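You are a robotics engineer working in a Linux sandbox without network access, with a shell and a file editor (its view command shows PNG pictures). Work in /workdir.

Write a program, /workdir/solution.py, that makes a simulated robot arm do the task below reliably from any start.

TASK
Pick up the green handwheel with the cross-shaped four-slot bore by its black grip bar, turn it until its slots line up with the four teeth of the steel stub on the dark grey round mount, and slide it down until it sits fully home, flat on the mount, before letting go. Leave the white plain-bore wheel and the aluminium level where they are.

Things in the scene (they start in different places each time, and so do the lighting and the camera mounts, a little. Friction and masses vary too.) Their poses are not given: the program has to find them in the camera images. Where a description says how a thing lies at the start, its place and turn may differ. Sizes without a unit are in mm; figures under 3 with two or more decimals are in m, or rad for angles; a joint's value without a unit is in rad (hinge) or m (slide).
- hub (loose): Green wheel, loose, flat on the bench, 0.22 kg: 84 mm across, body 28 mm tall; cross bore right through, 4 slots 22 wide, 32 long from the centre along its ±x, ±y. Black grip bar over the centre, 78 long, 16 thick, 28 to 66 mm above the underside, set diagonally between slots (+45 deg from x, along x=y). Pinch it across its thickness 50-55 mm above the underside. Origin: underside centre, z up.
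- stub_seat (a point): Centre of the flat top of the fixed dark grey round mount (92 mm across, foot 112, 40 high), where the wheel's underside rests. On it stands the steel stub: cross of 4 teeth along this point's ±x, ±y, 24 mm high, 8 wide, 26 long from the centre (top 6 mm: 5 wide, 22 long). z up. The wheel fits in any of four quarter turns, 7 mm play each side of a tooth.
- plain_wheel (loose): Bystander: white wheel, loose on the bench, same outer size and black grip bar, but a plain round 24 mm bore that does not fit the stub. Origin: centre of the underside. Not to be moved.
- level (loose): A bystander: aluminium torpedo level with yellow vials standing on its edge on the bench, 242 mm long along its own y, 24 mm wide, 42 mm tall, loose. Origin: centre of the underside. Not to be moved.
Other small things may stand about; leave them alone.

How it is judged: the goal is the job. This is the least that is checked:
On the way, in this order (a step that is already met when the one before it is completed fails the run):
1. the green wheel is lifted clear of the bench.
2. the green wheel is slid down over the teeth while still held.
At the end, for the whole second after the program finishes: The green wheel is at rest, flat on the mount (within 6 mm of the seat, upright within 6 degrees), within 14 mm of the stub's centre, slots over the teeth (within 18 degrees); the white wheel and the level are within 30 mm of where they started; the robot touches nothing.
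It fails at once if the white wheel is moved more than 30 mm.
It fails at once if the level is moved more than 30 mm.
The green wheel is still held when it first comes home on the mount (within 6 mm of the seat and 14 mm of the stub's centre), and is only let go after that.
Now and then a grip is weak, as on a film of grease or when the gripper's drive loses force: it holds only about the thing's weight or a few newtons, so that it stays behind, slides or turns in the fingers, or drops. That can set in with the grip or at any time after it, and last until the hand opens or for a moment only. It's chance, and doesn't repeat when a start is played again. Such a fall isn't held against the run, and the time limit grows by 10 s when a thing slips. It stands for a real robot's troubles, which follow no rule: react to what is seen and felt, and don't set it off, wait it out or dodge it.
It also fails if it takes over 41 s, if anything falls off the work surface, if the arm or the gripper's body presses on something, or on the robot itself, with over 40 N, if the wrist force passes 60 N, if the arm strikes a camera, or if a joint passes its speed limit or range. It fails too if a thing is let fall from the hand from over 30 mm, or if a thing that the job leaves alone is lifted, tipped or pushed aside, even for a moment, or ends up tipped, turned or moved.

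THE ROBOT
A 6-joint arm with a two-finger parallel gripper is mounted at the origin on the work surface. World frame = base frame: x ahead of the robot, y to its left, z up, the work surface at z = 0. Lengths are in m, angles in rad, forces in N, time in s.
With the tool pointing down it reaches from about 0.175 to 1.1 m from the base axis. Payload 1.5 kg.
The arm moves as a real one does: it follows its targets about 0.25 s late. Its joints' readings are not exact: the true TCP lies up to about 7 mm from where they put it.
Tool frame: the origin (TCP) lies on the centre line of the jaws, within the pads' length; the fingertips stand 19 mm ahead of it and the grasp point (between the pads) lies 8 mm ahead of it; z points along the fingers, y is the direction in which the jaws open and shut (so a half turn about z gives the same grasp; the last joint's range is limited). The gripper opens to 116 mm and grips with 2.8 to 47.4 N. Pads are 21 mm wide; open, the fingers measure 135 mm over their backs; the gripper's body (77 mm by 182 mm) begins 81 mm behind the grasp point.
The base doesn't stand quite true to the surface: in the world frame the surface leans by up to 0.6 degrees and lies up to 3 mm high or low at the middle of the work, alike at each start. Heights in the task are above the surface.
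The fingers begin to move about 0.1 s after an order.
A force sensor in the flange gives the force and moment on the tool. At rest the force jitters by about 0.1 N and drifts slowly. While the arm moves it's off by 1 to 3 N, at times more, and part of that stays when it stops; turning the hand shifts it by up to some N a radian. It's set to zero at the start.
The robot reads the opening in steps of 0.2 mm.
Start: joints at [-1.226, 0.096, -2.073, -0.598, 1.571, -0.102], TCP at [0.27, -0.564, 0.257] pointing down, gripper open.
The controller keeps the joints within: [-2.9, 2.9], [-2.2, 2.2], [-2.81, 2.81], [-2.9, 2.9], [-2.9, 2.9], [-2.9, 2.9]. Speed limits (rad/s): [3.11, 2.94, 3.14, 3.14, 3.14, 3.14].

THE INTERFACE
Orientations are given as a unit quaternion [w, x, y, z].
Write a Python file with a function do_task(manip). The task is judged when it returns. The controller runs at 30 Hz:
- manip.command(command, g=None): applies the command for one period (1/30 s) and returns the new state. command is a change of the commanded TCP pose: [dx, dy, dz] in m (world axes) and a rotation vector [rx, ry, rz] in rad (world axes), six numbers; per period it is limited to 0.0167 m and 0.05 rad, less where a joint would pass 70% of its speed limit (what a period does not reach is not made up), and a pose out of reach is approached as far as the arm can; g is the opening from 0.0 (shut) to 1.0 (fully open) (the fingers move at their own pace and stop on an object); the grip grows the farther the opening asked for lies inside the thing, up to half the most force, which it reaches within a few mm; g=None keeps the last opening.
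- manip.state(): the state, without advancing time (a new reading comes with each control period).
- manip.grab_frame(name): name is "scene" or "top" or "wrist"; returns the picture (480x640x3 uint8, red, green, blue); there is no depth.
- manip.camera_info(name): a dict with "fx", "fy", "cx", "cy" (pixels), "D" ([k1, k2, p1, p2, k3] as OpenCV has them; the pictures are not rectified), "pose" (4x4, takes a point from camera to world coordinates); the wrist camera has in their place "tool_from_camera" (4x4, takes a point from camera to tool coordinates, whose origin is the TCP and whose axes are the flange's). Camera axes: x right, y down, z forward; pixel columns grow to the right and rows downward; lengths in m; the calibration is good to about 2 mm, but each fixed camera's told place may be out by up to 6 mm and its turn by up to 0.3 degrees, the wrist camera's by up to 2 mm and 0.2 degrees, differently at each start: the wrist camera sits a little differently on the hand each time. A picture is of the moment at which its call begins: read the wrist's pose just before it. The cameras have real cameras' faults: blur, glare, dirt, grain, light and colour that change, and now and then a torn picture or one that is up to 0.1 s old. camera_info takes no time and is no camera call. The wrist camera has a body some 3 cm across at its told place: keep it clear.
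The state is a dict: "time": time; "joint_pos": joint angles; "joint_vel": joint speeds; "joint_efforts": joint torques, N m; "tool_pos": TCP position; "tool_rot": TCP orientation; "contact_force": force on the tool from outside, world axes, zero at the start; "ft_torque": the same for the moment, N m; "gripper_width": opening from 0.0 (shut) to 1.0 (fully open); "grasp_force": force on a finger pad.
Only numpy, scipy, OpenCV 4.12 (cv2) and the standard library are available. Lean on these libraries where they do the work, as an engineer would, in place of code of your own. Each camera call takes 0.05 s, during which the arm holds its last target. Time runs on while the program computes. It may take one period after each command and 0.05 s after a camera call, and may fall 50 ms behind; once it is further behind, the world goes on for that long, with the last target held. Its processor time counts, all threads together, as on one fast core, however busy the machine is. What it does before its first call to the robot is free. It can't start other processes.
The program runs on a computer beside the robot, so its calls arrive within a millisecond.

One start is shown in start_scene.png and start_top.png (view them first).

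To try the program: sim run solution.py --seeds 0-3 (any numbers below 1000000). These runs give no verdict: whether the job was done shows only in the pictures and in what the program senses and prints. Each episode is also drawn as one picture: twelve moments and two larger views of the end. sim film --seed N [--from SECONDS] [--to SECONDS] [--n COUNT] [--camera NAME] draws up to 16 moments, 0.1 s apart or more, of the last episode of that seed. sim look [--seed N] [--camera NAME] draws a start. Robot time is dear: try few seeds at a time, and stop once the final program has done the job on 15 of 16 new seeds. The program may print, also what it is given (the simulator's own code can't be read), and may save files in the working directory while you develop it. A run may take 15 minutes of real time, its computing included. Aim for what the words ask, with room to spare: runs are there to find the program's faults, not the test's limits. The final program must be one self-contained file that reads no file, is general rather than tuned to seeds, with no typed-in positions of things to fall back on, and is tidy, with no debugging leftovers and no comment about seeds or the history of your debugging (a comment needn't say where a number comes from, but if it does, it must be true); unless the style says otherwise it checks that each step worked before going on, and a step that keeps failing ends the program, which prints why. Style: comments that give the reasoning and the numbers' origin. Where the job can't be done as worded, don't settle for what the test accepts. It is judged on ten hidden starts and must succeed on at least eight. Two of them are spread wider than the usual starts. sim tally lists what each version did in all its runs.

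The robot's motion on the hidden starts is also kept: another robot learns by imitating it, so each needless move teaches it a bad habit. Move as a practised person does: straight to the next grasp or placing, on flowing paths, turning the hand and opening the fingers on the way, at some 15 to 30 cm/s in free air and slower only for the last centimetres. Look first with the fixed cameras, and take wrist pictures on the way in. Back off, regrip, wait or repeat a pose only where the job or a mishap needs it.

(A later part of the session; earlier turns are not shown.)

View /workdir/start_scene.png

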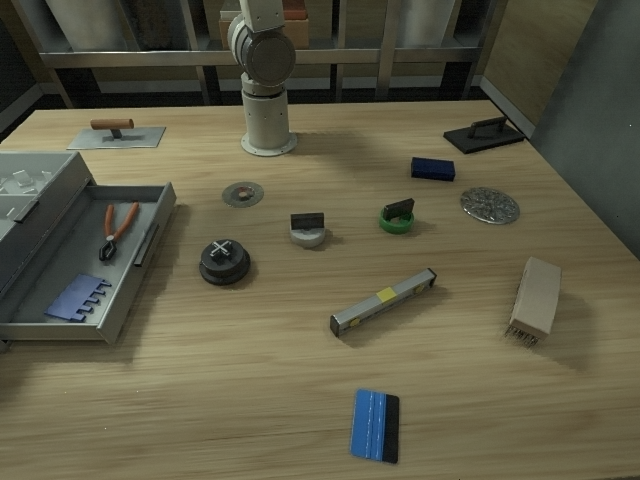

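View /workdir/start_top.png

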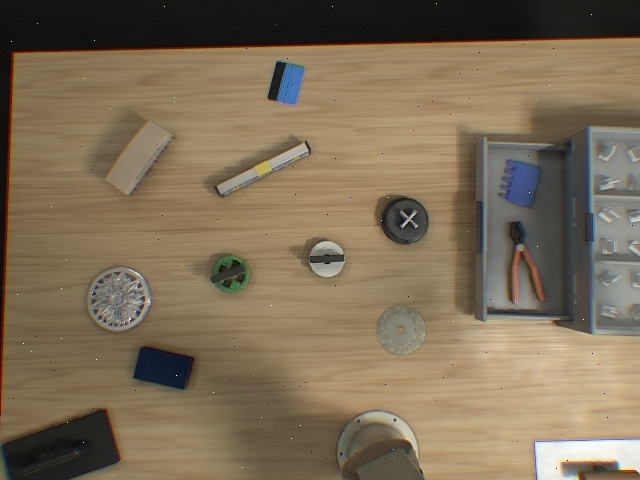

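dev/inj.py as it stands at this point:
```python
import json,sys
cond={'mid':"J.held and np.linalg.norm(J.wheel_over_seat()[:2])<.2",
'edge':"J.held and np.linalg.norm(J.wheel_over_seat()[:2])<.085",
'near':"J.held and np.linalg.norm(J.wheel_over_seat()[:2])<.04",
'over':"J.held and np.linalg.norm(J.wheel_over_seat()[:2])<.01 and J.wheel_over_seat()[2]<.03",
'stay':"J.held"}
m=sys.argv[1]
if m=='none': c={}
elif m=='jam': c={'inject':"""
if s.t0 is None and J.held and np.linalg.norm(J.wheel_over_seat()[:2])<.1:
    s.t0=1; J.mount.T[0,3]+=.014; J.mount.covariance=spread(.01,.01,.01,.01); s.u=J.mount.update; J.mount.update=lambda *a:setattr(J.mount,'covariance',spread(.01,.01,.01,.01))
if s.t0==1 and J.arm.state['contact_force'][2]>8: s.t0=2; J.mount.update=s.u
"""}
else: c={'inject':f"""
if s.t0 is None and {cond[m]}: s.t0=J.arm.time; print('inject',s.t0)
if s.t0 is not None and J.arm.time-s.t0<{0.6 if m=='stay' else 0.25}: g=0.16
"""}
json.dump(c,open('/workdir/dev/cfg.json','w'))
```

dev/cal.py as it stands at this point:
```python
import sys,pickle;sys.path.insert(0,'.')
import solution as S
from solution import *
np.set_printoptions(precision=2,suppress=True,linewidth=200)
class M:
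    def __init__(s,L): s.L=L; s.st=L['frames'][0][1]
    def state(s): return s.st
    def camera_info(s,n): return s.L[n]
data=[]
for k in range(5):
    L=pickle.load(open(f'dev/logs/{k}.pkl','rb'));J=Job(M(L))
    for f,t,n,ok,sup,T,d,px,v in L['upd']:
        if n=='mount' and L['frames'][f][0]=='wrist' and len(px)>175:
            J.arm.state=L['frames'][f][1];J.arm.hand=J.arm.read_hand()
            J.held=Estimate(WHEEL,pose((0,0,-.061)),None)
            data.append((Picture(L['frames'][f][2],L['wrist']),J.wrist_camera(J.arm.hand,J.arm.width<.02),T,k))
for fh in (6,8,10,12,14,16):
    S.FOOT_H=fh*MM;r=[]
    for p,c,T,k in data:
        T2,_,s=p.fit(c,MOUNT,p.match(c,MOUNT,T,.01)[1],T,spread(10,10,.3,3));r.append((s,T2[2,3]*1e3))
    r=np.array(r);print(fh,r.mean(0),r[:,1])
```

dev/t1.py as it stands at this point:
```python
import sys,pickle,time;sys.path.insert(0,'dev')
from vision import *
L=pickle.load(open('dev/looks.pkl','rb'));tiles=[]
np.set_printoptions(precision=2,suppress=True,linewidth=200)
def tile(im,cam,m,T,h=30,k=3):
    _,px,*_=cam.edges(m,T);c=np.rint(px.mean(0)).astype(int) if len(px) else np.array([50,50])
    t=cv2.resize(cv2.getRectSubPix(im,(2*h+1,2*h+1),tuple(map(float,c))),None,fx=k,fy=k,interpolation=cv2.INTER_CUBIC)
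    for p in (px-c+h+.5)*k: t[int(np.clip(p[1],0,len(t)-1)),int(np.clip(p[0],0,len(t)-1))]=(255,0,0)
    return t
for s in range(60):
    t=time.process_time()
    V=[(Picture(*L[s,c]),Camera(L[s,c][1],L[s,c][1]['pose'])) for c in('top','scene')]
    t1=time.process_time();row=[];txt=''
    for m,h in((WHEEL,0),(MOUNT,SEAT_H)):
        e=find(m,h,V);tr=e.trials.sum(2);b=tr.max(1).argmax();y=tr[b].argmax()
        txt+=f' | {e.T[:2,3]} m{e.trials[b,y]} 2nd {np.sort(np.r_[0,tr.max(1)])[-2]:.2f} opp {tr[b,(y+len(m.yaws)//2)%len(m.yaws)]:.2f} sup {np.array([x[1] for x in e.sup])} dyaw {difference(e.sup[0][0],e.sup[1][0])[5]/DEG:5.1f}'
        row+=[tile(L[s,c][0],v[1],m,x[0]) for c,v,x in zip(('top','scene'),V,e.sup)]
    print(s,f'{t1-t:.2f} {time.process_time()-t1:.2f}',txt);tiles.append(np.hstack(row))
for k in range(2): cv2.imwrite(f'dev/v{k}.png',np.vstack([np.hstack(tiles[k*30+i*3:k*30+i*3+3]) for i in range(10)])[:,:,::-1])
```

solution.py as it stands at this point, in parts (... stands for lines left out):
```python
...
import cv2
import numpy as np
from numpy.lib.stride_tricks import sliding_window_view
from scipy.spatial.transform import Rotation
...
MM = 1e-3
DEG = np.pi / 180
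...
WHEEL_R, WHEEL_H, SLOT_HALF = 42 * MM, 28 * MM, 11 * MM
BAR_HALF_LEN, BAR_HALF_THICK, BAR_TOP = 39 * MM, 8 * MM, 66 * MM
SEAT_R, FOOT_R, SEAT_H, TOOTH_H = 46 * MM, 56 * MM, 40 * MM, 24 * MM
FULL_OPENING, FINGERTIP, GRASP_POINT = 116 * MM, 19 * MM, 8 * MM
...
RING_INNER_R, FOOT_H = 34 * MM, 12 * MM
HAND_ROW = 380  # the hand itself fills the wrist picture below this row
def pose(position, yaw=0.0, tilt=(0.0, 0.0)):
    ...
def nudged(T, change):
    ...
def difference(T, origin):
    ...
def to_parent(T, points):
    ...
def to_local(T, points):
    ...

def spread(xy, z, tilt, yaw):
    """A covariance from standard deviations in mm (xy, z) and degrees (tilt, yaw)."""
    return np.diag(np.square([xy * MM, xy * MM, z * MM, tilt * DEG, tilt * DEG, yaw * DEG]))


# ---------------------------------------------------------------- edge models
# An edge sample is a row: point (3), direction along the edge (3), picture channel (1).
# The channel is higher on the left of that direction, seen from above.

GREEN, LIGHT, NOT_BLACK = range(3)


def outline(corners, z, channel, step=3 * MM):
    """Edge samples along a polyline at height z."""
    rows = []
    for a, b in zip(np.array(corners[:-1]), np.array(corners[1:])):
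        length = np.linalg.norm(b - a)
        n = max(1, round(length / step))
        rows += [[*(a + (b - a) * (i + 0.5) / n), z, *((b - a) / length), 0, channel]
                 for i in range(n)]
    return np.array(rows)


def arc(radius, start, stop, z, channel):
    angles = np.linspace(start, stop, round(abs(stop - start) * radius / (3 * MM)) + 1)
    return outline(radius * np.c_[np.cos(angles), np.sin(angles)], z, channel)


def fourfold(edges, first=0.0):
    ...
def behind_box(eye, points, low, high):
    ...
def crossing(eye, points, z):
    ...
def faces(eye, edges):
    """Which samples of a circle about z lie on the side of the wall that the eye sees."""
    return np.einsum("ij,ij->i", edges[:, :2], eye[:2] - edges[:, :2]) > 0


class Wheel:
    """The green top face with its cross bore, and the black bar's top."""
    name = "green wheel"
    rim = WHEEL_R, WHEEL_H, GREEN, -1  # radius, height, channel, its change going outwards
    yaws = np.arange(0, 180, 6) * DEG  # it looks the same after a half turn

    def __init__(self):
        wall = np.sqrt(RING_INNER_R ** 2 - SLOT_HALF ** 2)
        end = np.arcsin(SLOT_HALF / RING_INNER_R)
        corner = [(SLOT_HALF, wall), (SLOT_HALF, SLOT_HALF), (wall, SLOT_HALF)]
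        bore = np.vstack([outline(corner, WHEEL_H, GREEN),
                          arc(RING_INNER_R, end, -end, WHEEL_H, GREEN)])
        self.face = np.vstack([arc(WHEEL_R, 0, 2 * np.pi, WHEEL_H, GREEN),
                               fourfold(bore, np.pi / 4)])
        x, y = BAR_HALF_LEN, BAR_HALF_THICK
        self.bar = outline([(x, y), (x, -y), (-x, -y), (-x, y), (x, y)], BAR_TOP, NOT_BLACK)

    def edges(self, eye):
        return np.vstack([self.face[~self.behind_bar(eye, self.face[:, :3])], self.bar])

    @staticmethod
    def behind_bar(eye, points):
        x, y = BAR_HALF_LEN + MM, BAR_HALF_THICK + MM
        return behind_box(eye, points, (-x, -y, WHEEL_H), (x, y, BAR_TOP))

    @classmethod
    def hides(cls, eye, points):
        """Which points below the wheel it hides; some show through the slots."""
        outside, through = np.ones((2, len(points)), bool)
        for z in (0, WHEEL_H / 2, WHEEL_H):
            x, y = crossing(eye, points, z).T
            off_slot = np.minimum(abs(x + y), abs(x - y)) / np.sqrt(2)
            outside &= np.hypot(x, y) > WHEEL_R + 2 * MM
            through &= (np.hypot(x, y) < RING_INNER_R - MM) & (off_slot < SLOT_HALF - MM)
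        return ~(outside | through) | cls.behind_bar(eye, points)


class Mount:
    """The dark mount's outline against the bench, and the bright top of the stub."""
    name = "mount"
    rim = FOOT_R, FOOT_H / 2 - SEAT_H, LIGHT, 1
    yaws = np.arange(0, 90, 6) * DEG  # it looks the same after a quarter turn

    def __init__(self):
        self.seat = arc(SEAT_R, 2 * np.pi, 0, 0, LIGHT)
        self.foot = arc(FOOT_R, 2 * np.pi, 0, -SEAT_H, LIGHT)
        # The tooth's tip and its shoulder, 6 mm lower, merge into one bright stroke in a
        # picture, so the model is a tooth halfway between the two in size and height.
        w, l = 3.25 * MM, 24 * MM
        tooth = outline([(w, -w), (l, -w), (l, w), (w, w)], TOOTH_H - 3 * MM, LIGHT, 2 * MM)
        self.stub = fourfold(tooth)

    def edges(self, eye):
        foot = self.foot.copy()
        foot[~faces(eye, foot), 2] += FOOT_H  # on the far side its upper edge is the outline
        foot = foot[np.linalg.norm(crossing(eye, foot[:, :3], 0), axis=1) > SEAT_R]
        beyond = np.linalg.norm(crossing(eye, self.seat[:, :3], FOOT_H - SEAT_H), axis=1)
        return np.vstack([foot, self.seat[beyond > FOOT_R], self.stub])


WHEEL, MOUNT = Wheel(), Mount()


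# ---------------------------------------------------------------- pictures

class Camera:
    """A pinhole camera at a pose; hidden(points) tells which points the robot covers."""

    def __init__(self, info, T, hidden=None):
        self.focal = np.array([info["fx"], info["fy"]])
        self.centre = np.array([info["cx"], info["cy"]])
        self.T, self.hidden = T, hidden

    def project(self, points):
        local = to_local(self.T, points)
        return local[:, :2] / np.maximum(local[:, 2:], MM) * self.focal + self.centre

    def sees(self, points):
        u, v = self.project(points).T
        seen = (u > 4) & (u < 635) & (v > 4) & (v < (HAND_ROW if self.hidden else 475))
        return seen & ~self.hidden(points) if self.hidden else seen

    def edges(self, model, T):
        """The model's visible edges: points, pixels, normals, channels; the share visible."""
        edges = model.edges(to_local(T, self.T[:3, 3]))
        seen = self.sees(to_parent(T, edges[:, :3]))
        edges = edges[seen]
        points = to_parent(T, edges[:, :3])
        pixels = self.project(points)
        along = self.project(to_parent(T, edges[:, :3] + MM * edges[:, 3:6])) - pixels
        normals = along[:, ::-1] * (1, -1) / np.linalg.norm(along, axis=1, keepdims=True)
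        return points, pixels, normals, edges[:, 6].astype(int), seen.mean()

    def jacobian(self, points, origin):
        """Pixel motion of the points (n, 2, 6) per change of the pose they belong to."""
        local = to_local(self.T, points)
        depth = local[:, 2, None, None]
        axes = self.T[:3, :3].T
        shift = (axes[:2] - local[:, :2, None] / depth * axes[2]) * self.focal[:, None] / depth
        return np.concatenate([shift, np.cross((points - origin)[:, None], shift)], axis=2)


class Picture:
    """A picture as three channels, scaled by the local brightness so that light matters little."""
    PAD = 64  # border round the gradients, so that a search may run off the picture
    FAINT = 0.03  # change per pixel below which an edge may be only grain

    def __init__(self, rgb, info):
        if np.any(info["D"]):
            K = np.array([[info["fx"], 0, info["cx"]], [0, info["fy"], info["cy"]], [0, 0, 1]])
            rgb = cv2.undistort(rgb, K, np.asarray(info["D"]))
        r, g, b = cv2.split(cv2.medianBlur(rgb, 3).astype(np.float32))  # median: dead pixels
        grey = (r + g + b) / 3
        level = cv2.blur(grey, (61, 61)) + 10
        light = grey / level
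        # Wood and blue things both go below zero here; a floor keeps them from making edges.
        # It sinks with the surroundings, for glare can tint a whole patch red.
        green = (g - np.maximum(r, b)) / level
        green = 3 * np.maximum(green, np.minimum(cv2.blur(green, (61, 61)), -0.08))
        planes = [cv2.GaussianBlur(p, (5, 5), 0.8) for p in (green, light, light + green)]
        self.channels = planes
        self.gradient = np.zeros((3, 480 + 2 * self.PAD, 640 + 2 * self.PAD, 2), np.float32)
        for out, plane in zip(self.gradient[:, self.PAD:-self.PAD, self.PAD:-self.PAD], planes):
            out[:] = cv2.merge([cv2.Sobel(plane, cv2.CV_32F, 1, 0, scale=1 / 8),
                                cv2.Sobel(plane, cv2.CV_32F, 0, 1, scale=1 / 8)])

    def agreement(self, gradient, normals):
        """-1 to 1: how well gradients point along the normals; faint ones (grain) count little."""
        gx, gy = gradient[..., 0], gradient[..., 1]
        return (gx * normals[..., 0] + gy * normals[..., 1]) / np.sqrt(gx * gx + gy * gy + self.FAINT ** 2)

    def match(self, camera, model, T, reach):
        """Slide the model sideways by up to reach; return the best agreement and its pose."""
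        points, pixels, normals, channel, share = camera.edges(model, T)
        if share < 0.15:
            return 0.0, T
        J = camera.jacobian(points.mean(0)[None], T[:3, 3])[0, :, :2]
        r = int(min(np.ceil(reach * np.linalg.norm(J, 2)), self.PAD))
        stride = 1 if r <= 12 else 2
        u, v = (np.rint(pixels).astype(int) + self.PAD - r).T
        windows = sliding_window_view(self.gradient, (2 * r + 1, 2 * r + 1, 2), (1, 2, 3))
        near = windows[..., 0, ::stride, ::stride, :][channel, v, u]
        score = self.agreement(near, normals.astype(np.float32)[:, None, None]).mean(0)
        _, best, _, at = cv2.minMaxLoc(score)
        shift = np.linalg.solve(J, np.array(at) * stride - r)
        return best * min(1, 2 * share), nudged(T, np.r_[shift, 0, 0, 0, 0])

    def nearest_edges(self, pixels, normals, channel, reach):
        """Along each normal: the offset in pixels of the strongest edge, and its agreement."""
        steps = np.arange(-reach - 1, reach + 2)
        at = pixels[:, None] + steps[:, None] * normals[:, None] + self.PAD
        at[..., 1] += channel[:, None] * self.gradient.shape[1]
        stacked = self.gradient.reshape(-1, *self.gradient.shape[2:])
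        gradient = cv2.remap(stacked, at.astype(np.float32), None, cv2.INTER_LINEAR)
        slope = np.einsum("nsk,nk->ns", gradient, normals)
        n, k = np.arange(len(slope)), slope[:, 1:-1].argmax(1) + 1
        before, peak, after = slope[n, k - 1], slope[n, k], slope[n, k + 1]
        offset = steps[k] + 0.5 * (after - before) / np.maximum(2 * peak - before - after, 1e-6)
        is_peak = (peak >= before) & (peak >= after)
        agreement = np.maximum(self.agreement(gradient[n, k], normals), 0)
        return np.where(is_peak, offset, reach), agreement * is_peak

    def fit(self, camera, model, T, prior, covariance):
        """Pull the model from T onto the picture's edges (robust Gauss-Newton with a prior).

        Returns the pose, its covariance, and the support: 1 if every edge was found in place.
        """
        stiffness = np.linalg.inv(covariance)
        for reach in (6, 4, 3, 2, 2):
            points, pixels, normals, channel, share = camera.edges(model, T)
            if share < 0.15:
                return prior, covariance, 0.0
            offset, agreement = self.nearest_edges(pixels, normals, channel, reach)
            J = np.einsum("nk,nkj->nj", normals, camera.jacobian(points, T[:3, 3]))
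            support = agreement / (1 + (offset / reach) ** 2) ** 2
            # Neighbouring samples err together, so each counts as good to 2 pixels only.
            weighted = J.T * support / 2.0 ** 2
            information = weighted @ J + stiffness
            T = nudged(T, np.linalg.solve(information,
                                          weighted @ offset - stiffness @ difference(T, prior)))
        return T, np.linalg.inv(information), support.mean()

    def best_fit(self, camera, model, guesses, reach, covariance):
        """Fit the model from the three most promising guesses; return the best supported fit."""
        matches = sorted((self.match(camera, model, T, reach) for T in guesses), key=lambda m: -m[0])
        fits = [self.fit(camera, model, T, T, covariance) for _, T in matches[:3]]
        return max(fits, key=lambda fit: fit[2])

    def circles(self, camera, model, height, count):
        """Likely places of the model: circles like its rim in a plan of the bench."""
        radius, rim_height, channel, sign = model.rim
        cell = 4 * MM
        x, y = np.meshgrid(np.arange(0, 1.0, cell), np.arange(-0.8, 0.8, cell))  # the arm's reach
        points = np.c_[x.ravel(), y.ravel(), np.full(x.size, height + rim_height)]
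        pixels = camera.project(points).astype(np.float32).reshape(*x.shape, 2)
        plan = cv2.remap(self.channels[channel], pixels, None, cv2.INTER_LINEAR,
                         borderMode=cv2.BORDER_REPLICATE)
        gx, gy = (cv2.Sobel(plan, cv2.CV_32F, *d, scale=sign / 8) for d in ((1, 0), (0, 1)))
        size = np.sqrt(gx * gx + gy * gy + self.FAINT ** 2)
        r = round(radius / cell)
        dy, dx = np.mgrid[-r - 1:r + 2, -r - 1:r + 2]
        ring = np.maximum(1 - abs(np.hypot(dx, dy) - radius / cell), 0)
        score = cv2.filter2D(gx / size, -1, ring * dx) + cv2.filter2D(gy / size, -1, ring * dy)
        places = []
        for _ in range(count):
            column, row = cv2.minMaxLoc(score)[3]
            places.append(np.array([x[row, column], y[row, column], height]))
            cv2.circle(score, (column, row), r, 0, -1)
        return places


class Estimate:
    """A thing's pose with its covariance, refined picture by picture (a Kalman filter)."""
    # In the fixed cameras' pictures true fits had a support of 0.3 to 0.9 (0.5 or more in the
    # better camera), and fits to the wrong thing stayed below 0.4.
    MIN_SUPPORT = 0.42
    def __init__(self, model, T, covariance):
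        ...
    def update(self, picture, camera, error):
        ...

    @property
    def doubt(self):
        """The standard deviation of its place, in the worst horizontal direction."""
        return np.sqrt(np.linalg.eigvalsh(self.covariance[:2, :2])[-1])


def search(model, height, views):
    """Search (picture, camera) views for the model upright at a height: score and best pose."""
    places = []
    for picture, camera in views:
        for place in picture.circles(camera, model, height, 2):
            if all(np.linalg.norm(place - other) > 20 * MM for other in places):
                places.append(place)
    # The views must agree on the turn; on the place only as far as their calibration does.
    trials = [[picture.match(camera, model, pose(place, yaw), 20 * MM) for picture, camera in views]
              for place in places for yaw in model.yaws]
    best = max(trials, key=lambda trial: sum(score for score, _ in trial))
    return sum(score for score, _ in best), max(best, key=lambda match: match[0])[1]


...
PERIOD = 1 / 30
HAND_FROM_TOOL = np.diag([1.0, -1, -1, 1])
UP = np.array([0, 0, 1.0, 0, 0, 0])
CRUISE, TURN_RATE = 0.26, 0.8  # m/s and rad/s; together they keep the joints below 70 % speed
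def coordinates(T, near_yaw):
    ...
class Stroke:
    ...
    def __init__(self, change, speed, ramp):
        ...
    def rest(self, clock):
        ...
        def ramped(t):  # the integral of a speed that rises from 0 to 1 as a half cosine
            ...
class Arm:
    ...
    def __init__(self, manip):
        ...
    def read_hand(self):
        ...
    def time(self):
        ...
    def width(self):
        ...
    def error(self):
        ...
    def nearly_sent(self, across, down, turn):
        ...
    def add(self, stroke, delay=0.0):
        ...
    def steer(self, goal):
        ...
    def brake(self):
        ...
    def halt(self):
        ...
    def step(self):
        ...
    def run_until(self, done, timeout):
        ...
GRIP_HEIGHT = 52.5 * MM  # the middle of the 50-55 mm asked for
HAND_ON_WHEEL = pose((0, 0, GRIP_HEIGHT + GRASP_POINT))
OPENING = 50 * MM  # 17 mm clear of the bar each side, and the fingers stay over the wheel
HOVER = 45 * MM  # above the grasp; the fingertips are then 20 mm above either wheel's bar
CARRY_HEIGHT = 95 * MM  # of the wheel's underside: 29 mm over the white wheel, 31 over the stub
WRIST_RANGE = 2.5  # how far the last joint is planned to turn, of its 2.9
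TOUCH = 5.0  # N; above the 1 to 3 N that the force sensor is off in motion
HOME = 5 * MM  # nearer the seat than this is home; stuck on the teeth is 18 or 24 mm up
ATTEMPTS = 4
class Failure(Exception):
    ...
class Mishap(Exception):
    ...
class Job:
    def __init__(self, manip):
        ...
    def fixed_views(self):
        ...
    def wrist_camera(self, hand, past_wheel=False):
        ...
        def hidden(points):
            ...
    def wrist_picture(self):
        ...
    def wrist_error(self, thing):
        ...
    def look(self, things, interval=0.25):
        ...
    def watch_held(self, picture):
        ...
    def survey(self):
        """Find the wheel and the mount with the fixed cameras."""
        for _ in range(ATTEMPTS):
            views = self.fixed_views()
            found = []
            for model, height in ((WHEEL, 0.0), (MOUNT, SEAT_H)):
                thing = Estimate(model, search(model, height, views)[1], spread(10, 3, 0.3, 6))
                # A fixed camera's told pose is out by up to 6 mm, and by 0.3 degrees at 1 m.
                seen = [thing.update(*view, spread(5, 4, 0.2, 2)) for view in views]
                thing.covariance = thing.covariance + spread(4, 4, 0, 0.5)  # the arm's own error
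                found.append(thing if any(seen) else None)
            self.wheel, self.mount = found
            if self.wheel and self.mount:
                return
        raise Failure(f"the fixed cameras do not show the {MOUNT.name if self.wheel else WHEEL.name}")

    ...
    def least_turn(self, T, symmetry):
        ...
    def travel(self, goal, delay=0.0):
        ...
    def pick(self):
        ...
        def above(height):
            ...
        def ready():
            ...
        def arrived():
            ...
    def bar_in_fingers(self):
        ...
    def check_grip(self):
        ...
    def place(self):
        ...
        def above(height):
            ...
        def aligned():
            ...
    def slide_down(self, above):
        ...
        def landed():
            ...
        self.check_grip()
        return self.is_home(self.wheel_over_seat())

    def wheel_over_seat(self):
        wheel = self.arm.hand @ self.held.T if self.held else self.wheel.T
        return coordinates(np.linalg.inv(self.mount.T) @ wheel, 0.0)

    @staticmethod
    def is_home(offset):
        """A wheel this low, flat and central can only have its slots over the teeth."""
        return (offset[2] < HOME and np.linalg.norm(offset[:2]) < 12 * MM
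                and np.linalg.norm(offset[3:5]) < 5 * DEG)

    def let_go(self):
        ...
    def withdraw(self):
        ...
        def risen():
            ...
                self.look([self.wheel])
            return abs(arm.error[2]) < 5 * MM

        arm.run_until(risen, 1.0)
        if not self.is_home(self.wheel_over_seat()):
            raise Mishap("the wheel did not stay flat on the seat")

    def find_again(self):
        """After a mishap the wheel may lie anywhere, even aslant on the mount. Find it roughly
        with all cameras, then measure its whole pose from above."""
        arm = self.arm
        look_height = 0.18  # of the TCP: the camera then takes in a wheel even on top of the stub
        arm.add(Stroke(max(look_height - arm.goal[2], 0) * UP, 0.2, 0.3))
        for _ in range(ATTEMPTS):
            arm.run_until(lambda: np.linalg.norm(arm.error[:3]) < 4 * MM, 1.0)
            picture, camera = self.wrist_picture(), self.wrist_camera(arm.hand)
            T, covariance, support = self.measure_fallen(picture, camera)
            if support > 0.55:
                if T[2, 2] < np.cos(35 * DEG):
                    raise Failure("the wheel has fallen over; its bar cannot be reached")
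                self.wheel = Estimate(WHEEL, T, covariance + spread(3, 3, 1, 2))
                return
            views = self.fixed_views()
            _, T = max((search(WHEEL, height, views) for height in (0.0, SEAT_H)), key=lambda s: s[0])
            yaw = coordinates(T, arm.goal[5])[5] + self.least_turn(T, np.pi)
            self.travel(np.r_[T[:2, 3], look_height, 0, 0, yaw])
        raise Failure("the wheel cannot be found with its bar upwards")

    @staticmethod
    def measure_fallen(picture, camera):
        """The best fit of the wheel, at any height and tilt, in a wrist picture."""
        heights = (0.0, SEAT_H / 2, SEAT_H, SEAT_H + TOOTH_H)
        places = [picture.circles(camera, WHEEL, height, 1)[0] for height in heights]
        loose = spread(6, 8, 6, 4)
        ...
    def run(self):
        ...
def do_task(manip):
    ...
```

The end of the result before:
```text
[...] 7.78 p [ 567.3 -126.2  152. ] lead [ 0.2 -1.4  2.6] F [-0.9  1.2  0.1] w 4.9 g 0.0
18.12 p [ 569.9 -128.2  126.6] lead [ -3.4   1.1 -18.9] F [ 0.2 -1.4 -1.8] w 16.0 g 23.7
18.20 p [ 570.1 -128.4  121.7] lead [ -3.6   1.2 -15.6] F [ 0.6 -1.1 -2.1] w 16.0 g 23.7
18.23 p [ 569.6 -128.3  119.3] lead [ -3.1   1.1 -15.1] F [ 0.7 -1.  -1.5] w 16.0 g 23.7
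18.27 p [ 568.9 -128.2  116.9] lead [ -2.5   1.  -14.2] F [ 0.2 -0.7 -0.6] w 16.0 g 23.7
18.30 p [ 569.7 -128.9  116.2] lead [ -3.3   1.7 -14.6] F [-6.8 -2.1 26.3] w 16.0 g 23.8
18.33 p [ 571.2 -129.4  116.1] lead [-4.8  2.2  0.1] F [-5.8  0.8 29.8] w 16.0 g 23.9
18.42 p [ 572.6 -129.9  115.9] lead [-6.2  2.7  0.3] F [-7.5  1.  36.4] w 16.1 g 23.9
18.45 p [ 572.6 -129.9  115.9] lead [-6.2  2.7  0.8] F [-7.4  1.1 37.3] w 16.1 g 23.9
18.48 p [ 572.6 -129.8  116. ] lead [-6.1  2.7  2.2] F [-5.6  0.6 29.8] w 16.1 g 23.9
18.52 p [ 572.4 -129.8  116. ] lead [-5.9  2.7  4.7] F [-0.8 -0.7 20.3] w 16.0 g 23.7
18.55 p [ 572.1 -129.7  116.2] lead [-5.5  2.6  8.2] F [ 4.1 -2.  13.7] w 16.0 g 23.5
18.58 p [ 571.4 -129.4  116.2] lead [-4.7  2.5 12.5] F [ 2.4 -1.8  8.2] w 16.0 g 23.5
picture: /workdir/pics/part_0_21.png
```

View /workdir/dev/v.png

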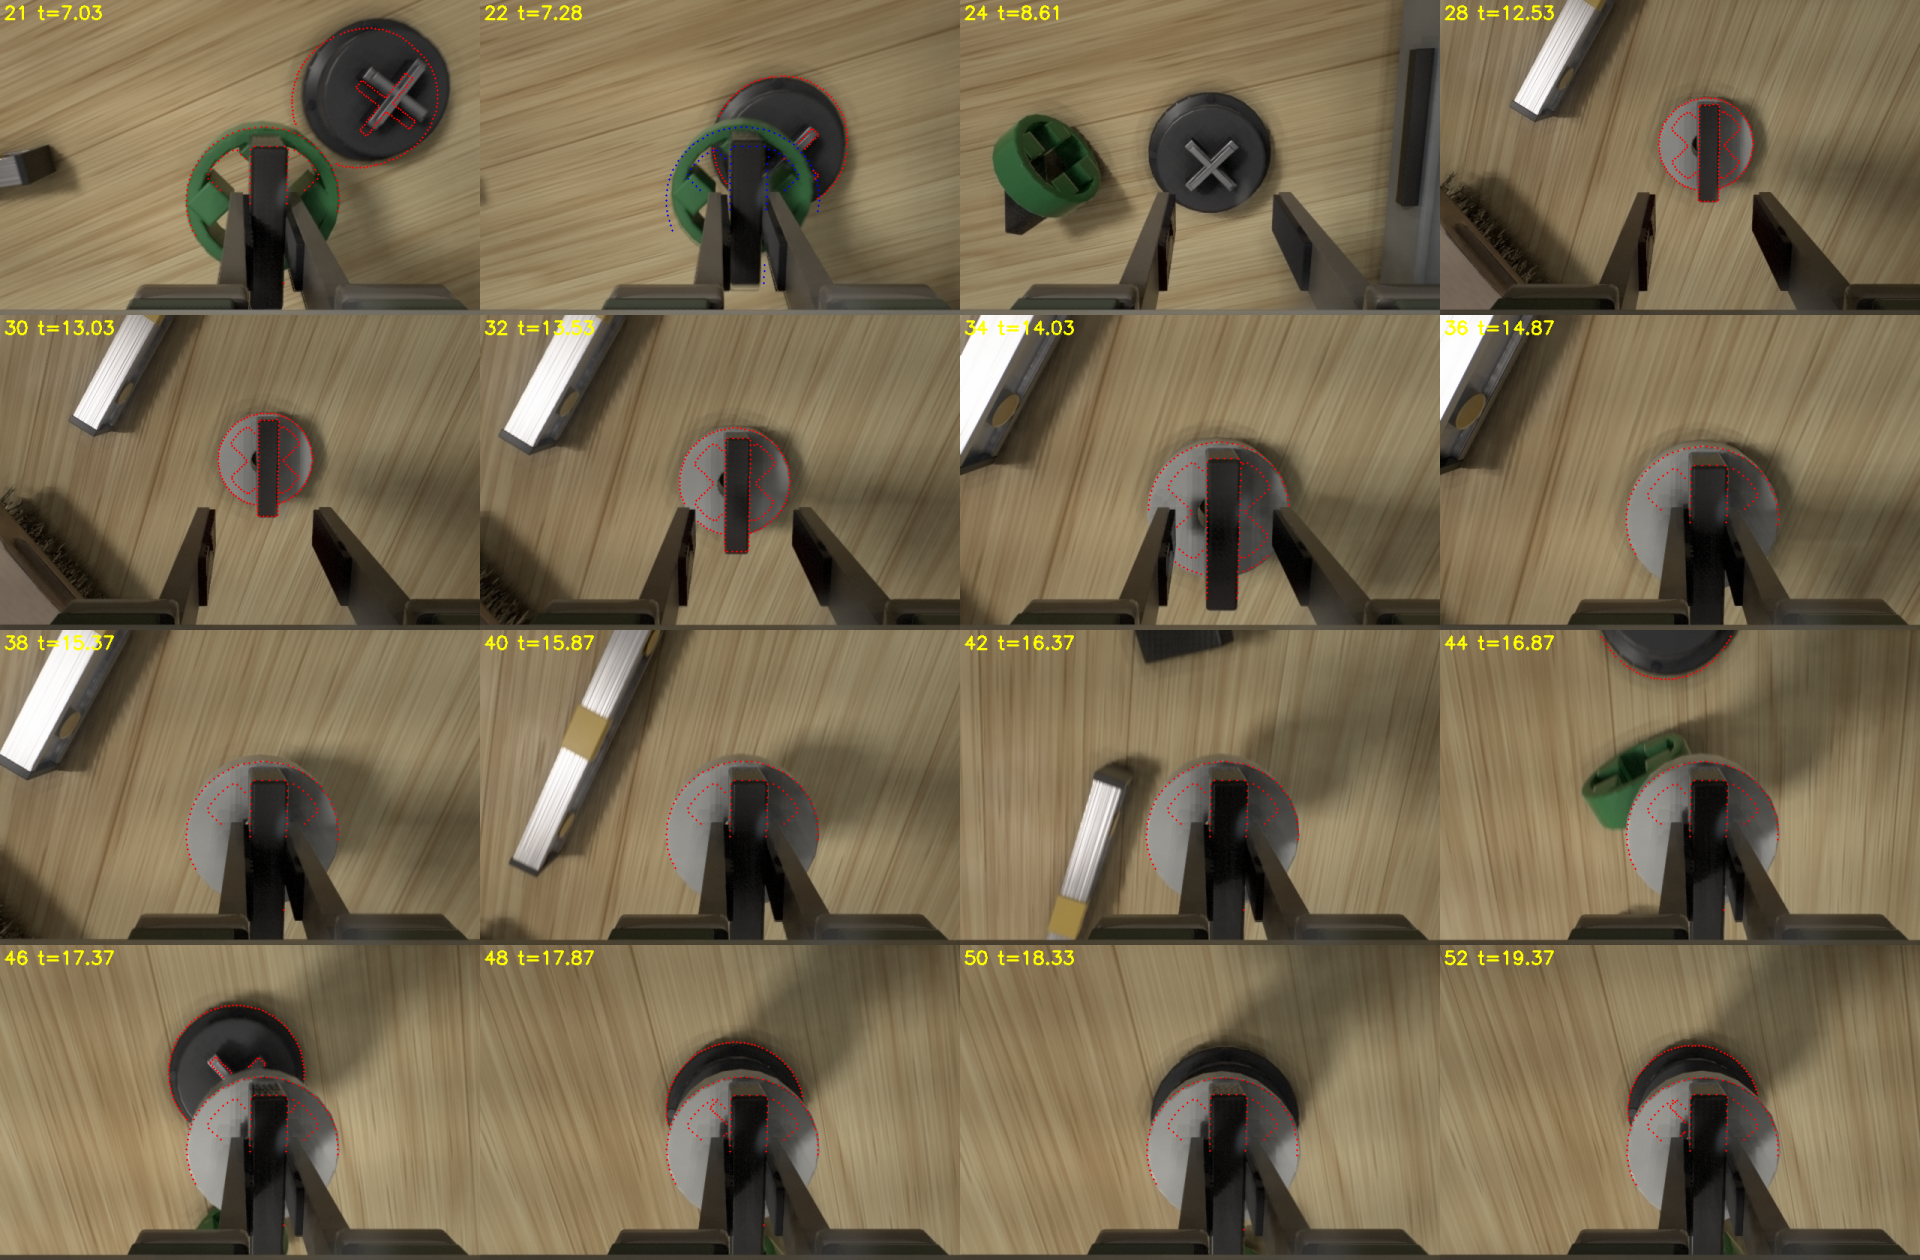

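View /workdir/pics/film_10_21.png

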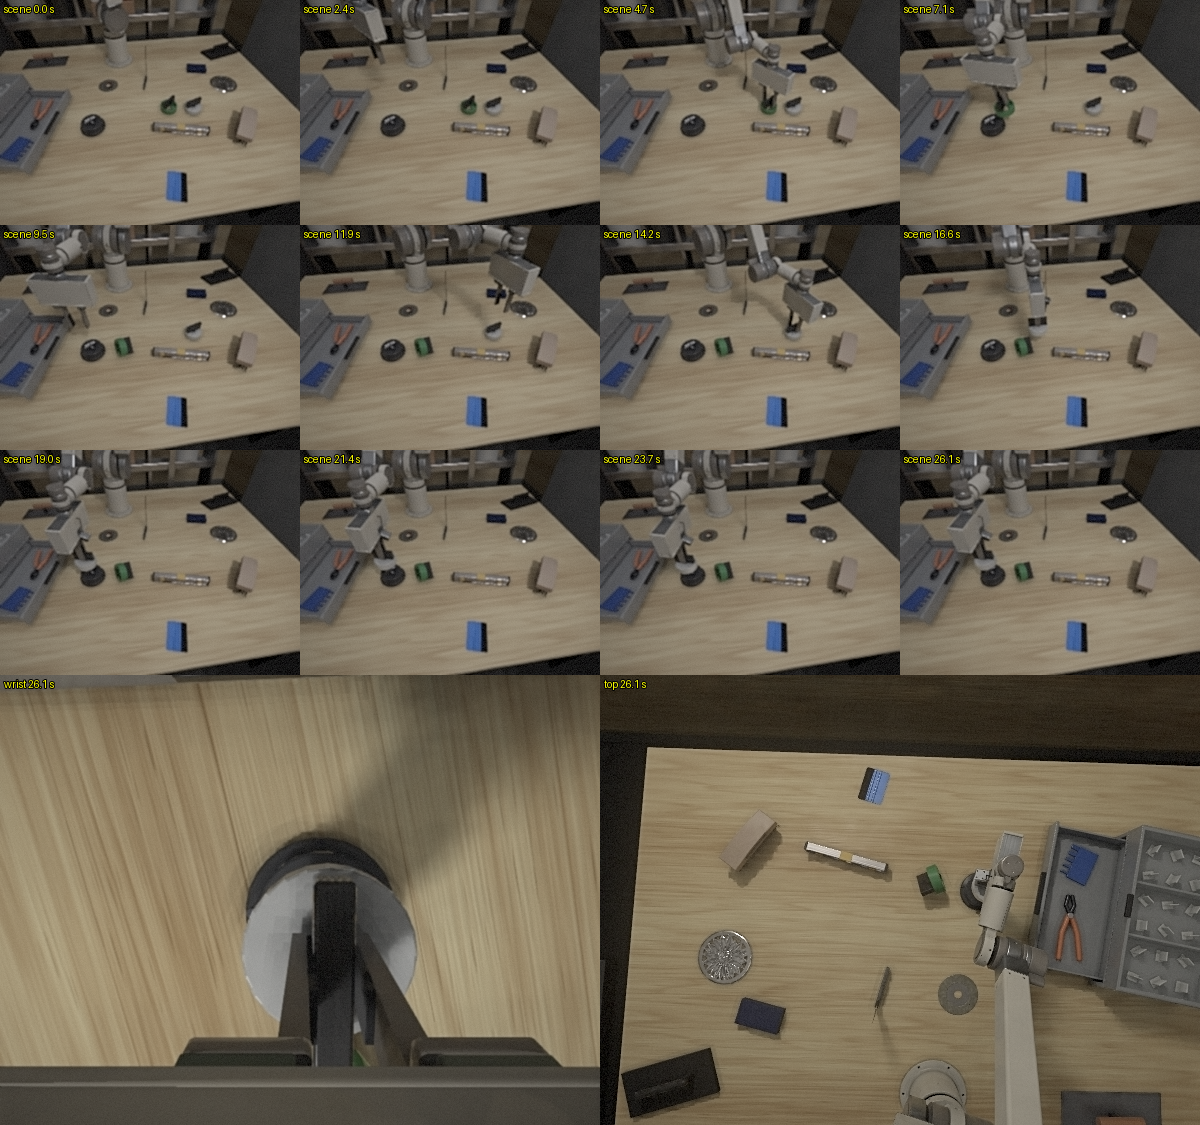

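```bash
cd /workdir; python3 - <<'E'
s=open('solution.py').read()
def rep(a,b):
    global s
    assert s.count(a)==1,(s.count(a),a); s=s.replace(a,b)
rep('''# An edge sample is a row: point (3), direction along the edge (3), picture channel (1).
# The channel is higher on the left of that direction, seen from above.

GREEN, LIGHT, NOT_BLACK = range(3)
''','''# An edge sample is a row: point (3), direction along the edge (3), kind (1). Each kind shows
# in one channel of the picture, which is higher on the left of that direction, seen from above.

GREEN, LIGHT, NOT_BLACK = range(3)
RIM, BORE, BAR, METAL = range(4)
CHANNEL_OF = np.array([GREEN, GREEN, NOT_BLACK, LIGHT])
''')
rep("def outline(corners, z, channel,","def outline(corners, z, kind,")
rep("0, channel]\n","0, kind]\n")
rep("def arc(radius, start, stop, z, channel)","def arc(radius, start, stop, z, kind)")
rep("np.sin(angles)], z, channel)","np.sin(angles)], z, kind)")
rep("outline(corner, WHEEL_H, GREEN)","outline(corner, WHEEL_H, BORE)")
rep("-end, WHEEL_H, GREEN)","-end, WHEEL_H, BORE)")
rep("np.pi, WHEEL_H, GREEN)","np.pi, WHEEL_H, RIM)")
rep("BAR_TOP, NOT_BLACK)","BAR_TOP, BAR)")
rep("0, 0, LIGHT)","0, 0, METAL)");rep("-SEAT_H, LIGHT)","-SEAT_H, METAL)");rep("3 * MM, LIGHT, 2 * MM","3 * MM, METAL, 2 * MM")
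rep("normals, channels; the share","normals, kinds; the share")
s=s.replace("normals, channel, share = camera","normals, kind, share = camera")
rep("[channel, v, u]","[CHANNEL_OF[kind], v, u]")
rep("self.nearest_edges(pixels, normals, channel, reach)","self.nearest_edges(pixels, normals, CHANNEL_OF[kind], reach)")
rep("score = self.agreement(near, normals.astype(np.float32)[:, None, None]).mean(0)","score = overall(self.agreement(near, normals.astype(np.float32)[:, None, None]), kind)")
rep("np.linalg.inv(information), support.mean()","np.linalg.inv(information), overall(support, kind)")
rep('''WHEEL, MOUNT = Wheel(), Mount()
''','''WHEEL, MOUNT = Wheel(), Mount()


def overall(scores, kind):
    """The mean of the edge samples' scores. The white wheel has the same rim and bar as the
    green one, so a wheel's score is capped by how well its cross bore shows."""
    bore = kind == BORE
    return np.minimum(scores.mean(0), 1.5 * scores[bore].mean(0)) if bore.any() else scores.mean(0)
''')
open('solution.py','w').write(s)
E
cat > dev/t2.py <<'E'
import sys,pickle,glob;sys.path.insert(0,'.')
import solution as S
from solution import *
np.set_printoptions(precision=2,suppress=True,linewidth=220)
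class M:
    def __init__(s,L): s.L=L; s.st=L['frames'][0][1]
    def state(s): return s.st
    def camera_info(s,n): return s.L[n]
o=S.overall;last=[0]
def ov(sc,k):
    if sc.ndim==1: last[0]=(sc.mean(),sc[k==BORE].mean())
    return o(sc,k)
S.overall=ov
for k in range(9):
    L=pickle.load(open(f'dev/logs/{k}.pkl','rb'));J=Job(M(L));r=[]
    for f,t,n,ok,sup,T,d,px,v in L['upd']:
        if n!='mount' and L['frames'][f][0]=='wrist' and ok:
            J.arm.state=L['frames'][f][1];J.arm.hand=J.arm.read_hand()
            p,c=Picture(L['frames'][f][2],L['wrist']),J.wrist_camera(np.eye(4) if n=='held' else J.arm.hand)
            p.fit(c,WHEEL,p.match(c,WHEEL,T,.02)[1],T,spread(10,3,1,3));r.append((t,)+last[0])
    r=np.array(r)
    for m in ([r[:,0]<8,r[:,0]>8] if k==6 else [r[:,0]>0]): print(k,'all',np.percentile(r[m,1],[0,10,50,100]),'bore',np.percentile(r[m,2],[0,10,50,100]))
Lk=pickle.load(open('dev/looks.pkl','rb'));R=[]
for s in range(60):
    V=[(Picture(*Lk[s,c]),Camera(Lk[s,c][1],Lk[s,c][1]['pose'])) for c in('top','scene')]
    sc,T=search(WHEEL,0,V);row=[s,sc]
    other=[p for pic,c in V for p in pic.circles(c,WHEEL,0,4) if np.linalg.norm(p-T[:3,3])>.07]
    sc2,T2=max(((sum(pic.match(c,WHEEL,pose(p,y),.02)[0] for pic,c in V),pose(p,y)) for p in other for y in WHEEL.yaws),key=lambda x:x[0]);row.append(sc2)
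    for TT in (T,T2):
        for p,c in V: row.append(p.fit(c,WHEEL,p.match(c,WHEEL,TT,.02)[1],TT,spread(10,4,.3,6))[2])
    R.append(row)
R=np.array(R);print(np.percentile(R,[0,5,50,95,100],axis=0));print(R[np.argsort(R[:,1]-R[:,2])[:5]]); print(R[:,3:5].max(1).min(),R[:,5:].max())
E
python3 dev/t2.py 2>&1 | grep -v -i warn
```

```text
0 all [0.68 0.69 0.78 0.84] bore [0.66 0.68 0.73 0.82]
1 all [0.65 0.72 0.8  0.84] bore [0.61 0.62 0.68 0.82]
2 all [0.68 0.71 0.77 0.84] bore [0.56 0.6  0.66 0.79]
3 all [0.6  0.7  0.81 0.86] bore [0.51 0.65 0.73 0.83]
4 all [0.7  0.74 0.77 0.83] bore [0.58 0.6  0.68 0.84]
5 all [0.54 0.7  0.76 0.83] bore [0.58 0.68 0.73 0.79]
6 all [0.66 0.71 0.78 0.82] bore [0.51 0.54 0.63 0.83]
6 all [0.08 0.08 0.22 0.57] bore [0.02 0.04 0.09 0.17]
7 all [0.62 0.68 0.73 0.82] bore [0.39 0.61 0.69 0.75]
8 all [0.69 0.71 0.8  0.85] bore [0.53 0.63 0.75 0.81]
[[ 0.    1.02  0.41  0.55  0.    0.05  0.02]
 [ 2.95  1.13  0.45  0.57  0.03  0.09  0.1 ]
 [29.5   1.3   0.55  0.66  0.52  0.22  0.18]
 [56.05  1.48  0.71  0.72  0.61  0.33  0.38]
 [59.    1.57  0.77  0.73  0.63  0.53  0.42]]
[[41.    1.17  0.73  0.63  0.49  0.33  0.36]
 [26.    1.13  0.67  0.62  0.15  0.29  0.34]
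 [34.    1.21  0.72  0.63  0.57  0.24  0.42]
 [ 6.    1.1   0.58  0.67  0.03  0.29  0.15]
 [44.    1.12  0.58  0.55  0.47  0.29  0.13]]
0.5480641796296342 0.5322254028707215
```

```bash
cd /workdir; python3 - <<'E'
s=open('solution.py').read()
def rep(a,b):
    global s
    assert s.count(a)==1,(s.count(a),a); s=s.replace(a,b)
a=s.index("    def circles(");b=s.index("        gx, gy = (cv2.Sobel(plan")
s=s[:a]+'''    def plan(self, camera, channel, height):
        """A channel redrawn as a plan of the bench, true for things at that height."""
        points = np.c_[PLAN_X.ravel(), PLAN_Y.ravel(), np.full(PLAN_X.size, height)]
        pixels = camera.project(points).astype(np.float32).reshape(*PLAN_X.shape, 2)
        return cv2.remap(self.channels[channel], pixels, None, cv2.INTER_LINEAR)

    def greenest(self, camera):
        """How green the greenest wheel-sized patch is, and its (x, y), however the wheel lies."""
        plan = cv2.GaussianBlur(self.plan(camera, GREEN, WHEEL_H), None, WHEEL_R / 2 / CELL)
        _, green, _, (column, row) = cv2.minMaxLoc(plan)
        return green, np.array([PLAN_X[row, column], PLAN_Y[row, column]])

    def circles(self, camera, model, height, count):
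        """Likely places of the model: circles like its rim in a plan of the bench."""
        radius, rim_height, channel, sign = model.rim
        plan = self.plan(camera, channel, height + rim_height)
'''+s[b:]
s=s.replace("radius / cell","radius / CELL")
rep("np.array([x[row, column], y[row, column], height])","np.array([PLAN_X[row, column], PLAN_Y[row, column], height])")
rep('''# ---------------------------------------------------------------- pictures
''','''# ---------------------------------------------------------------- pictures

CELL = 4 * MM  # of the plan in which things are searched; it covers the arm's reach ahead
PLAN_X, PLAN_Y = np.meshgrid(np.arange(0, 1.0, CELL), np.arange(-0.8, 0.8, CELL))

''')
rep("upright at a height: score and best pose.","upright at a height; the best pose.")
rep("return sum(score for score, _ in best), max(best,","return max(best,")
rep("search(model, height, views)[1]","search(model, height, views)")
a=s.index("    def find_again(");b=s.index("    @staticmethod\n    def measure_fallen")
s=s[:a]+'''    def find_again(self):
        """After a mishap the wheel may lie anywhere, even aslant on the mount. Measure its
        whole pose from above; if it is not below the hand, go to where the cameras see green."""
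        arm = self.arm
        look_height = 0.17  # of the TCP: the fingertips clear a wheel left on top of the teeth
        arm.add(Stroke(max(look_height - arm.goal[2], 0) * UP, 0.2, 0.3))
        for _ in range(ATTEMPTS):
            arm.run_until(lambda: np.linalg.norm(arm.error[:3]) < 4 * MM, 1.0)
            picture, camera = self.wrist_picture(), self.wrist_camera(arm.hand)
            T, covariance, support = self.measure_fallen(picture, camera)
            # Tipped further than this, the gripper's body would come down among the other things.
            if support > 0.5 and T[2, 2] > np.cos(35 * DEG):
                self.wheel = Estimate(WHEEL, T, covariance + spread(3, 3, 1, 2))
                return
            views = [(picture, camera), *self.fixed_views()]
            _, place = max((p.greenest(c) for p, c in views), key=lambda patch: patch[0])
            if np.linalg.norm(place - arm.goal[:2]) > 20 * MM:
                yaw = arm.goal[5] + self.least_turn(pose((*place, 0), arm.goal[5]), np.pi / 4)
                self.travel(np.r_[place, look_height, 0, 0, yaw])
        raise Failure("the green wheel is not to be found with its bar upwards; it may have toppled")

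'''+s[b:]
rep("np.linalg.norm(arm.error[:3]) < 4 * MM, 1.0)","not arm.strokes and np.linalg.norm(arm.error[:3]) < 4 * MM, 1.0)")
rep('''    # In the fixed cameras' pictures true fits had a support of 0.3 to 0.9 (0.5 or more in the
    # better camera), and fits to the wrong thing stayed below 0.4.
''','''    # True fits mostly have a support of 0.5 to 0.9; in wrist pictures the white wheel has under 0.3.
''')
open('solution.py','w').write(s)
E
cat solution.py dev/tail.py > dev/run.py
python3 - <<'E'
import pickle,sys;sys.path.insert(0,'.')
from solution import *
Lk=pickle.load(open('dev/looks.pkl','rb'));R=[]
for s in range(60):
    V=[(Picture(*Lk[s,c]),Camera(Lk[s,c][1],Lk[s,c][1]['pose'])) for c in('top','scene')]
    T=search(WHEEL,0,V);Tm=search(MOUNT,SEAT_H,V);g=[p.greenest(c) for p,c in V]
    R.append([np.linalg.norm(max(g,key=lambda x:x[0])[1]-T[:2,3])]+[np.linalg.norm(x[1]-T[:2,3]) for x in g]+[V[0][0].match(V[0][1],MOUNT,Tm,.02)[0]])
R=np.array(R);print((R[:,:3]>.04).sum(0),R[:,3].min())
E
for a in "near 24" "over 25" "edge 26"; do set -- $a; python3 dev/inj.py $1; echo "== $1"; sim run dev/run.py --seeds $2; done
```

```text
[0 9 4] 0.850796639919281
== near
seed 24: ran (16.94 s, 0.23 s of it while the program computed)
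  peaks (forces smoothed over 0.04 s; joint_speed as a share of its limit): {'wrist_N': 16.48, 'joint_speed': 0.26}
  printed:
      survey 0.00-0.00 wheel [581. 407.  -1.   0.   0. 109.] mount [510. -86.  39.]
      pick 0.00-5.74 held [  0.1   0.  -62.3  -0.    0.1   0. ] F 23.7
    inject 8.4917
      slide_down 8.43-8.99 offset [  0.8   0.9  46.2  -0.2  -0.3 -44.9] held [  0.3   1.  -62.3  -0.3  -0.2  -0. ] F 0.0
    9.0 s: the wheel slipped out of the fingers
      find_again 9.29-10.06 wheel [506. -97.  35.   0.   0. 135.] mount [509. -93.  34.]
      pick 10.06-12.19 held [ -1.    0.  -62.3  -0.    0.2   0. ] F 23.7
      slide_down 12.88-14.53 offset [  1.2  -0.9  -0.5  -0.   -0.2 -44.7] held [ -1.    1.3 -62.5   0.1   0.2  -0. ] F 23.7
      withdraw 14.78-15.64 offset [  1.9  -0.8  -0.8   0.3  -0.2 -44.7]
    done: the green wheel is home on the mount
    log 9
seed 24 drawn, picture: /workdir/pics/film_13_24.png
1 run
== over
seed 25: ran (12.6 s, 0.27 s of it while the program computed)
  peaks (forces smoothed over 0.04 s; joint_speed as a share of its limit): {'wrist_N': 6.47, 'joint_speed': 0.26}
  printed:
      survey 0.00-0.00 wheel [482. 337.  -1.   0.  -0. 175.] mount [ 443. -164.   39.]
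      pick 0.00-5.42 held [ -0.7   0.  -62.4  -0.    0.2   0. ] F 23.7
    inject 9.0
      slide_down 8.10-10.22 offset [  6.3  -5.9   2.7   0.2  -0.1 -44.9] held [  8.2   0.9 -68.9  -0.    0.6  -0.1] F 23.7
      withdraw 10.47-11.30 offset [  6.5  -6.    1.    0.1  -0.2 -44.9]
    done: the green wheel is home on the mount
    log 10
seed 25 drawn, picture: /workdir/pics/film_14_25.png
1 run
== edge
seed 26: ran (16.95 s, 1.9 s of it while the program computed)
  peaks (forces smoothed over 0.04 s; joint_speed as a share of its limit): {'wrist_N': 8.41, 'joint_speed': 0.26}
  printed:
      survey 0.00-0.00 wheel [448. 206.   1.   0.   0.  21.] mount [ 565. -160.   38.]
      pick 0.00-5.00 held [  0.8   0.  -60.8  -0.    0.1   0. ] F 23.7
    5.6 s: the wheel slipped out of the fingers
      find_again 5.97-6.67 wheel [452. 199.  -6.  -0.   1.  20.] mount [ 565. -160.   38.]
      pick 6.67-9.03 held [ -0.6   0.  -61.9  -0.    0.3   0. ] F 23.7
    inject 11.175
      slide_down 11.53-11.64 offset [  7.2   6.1  56.6   0.1  -0.  -44.9] held [ -0.2   0.2 -60.8   0.1   0.   -0.1] F 0.0
    11.6 s: the wheel slipped out of the fingers
      find_again 11.97-14.07 wheel [ 560. -161.   87.    0.   -0.   30.] mount [ 565. -169.   31.]
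    stopped: the green wheel is not to be found with its bar upwards; it may have toppled
    log 11
seed 26 drawn, picture: /workdir/pics/film_15_26.png
1 run
```

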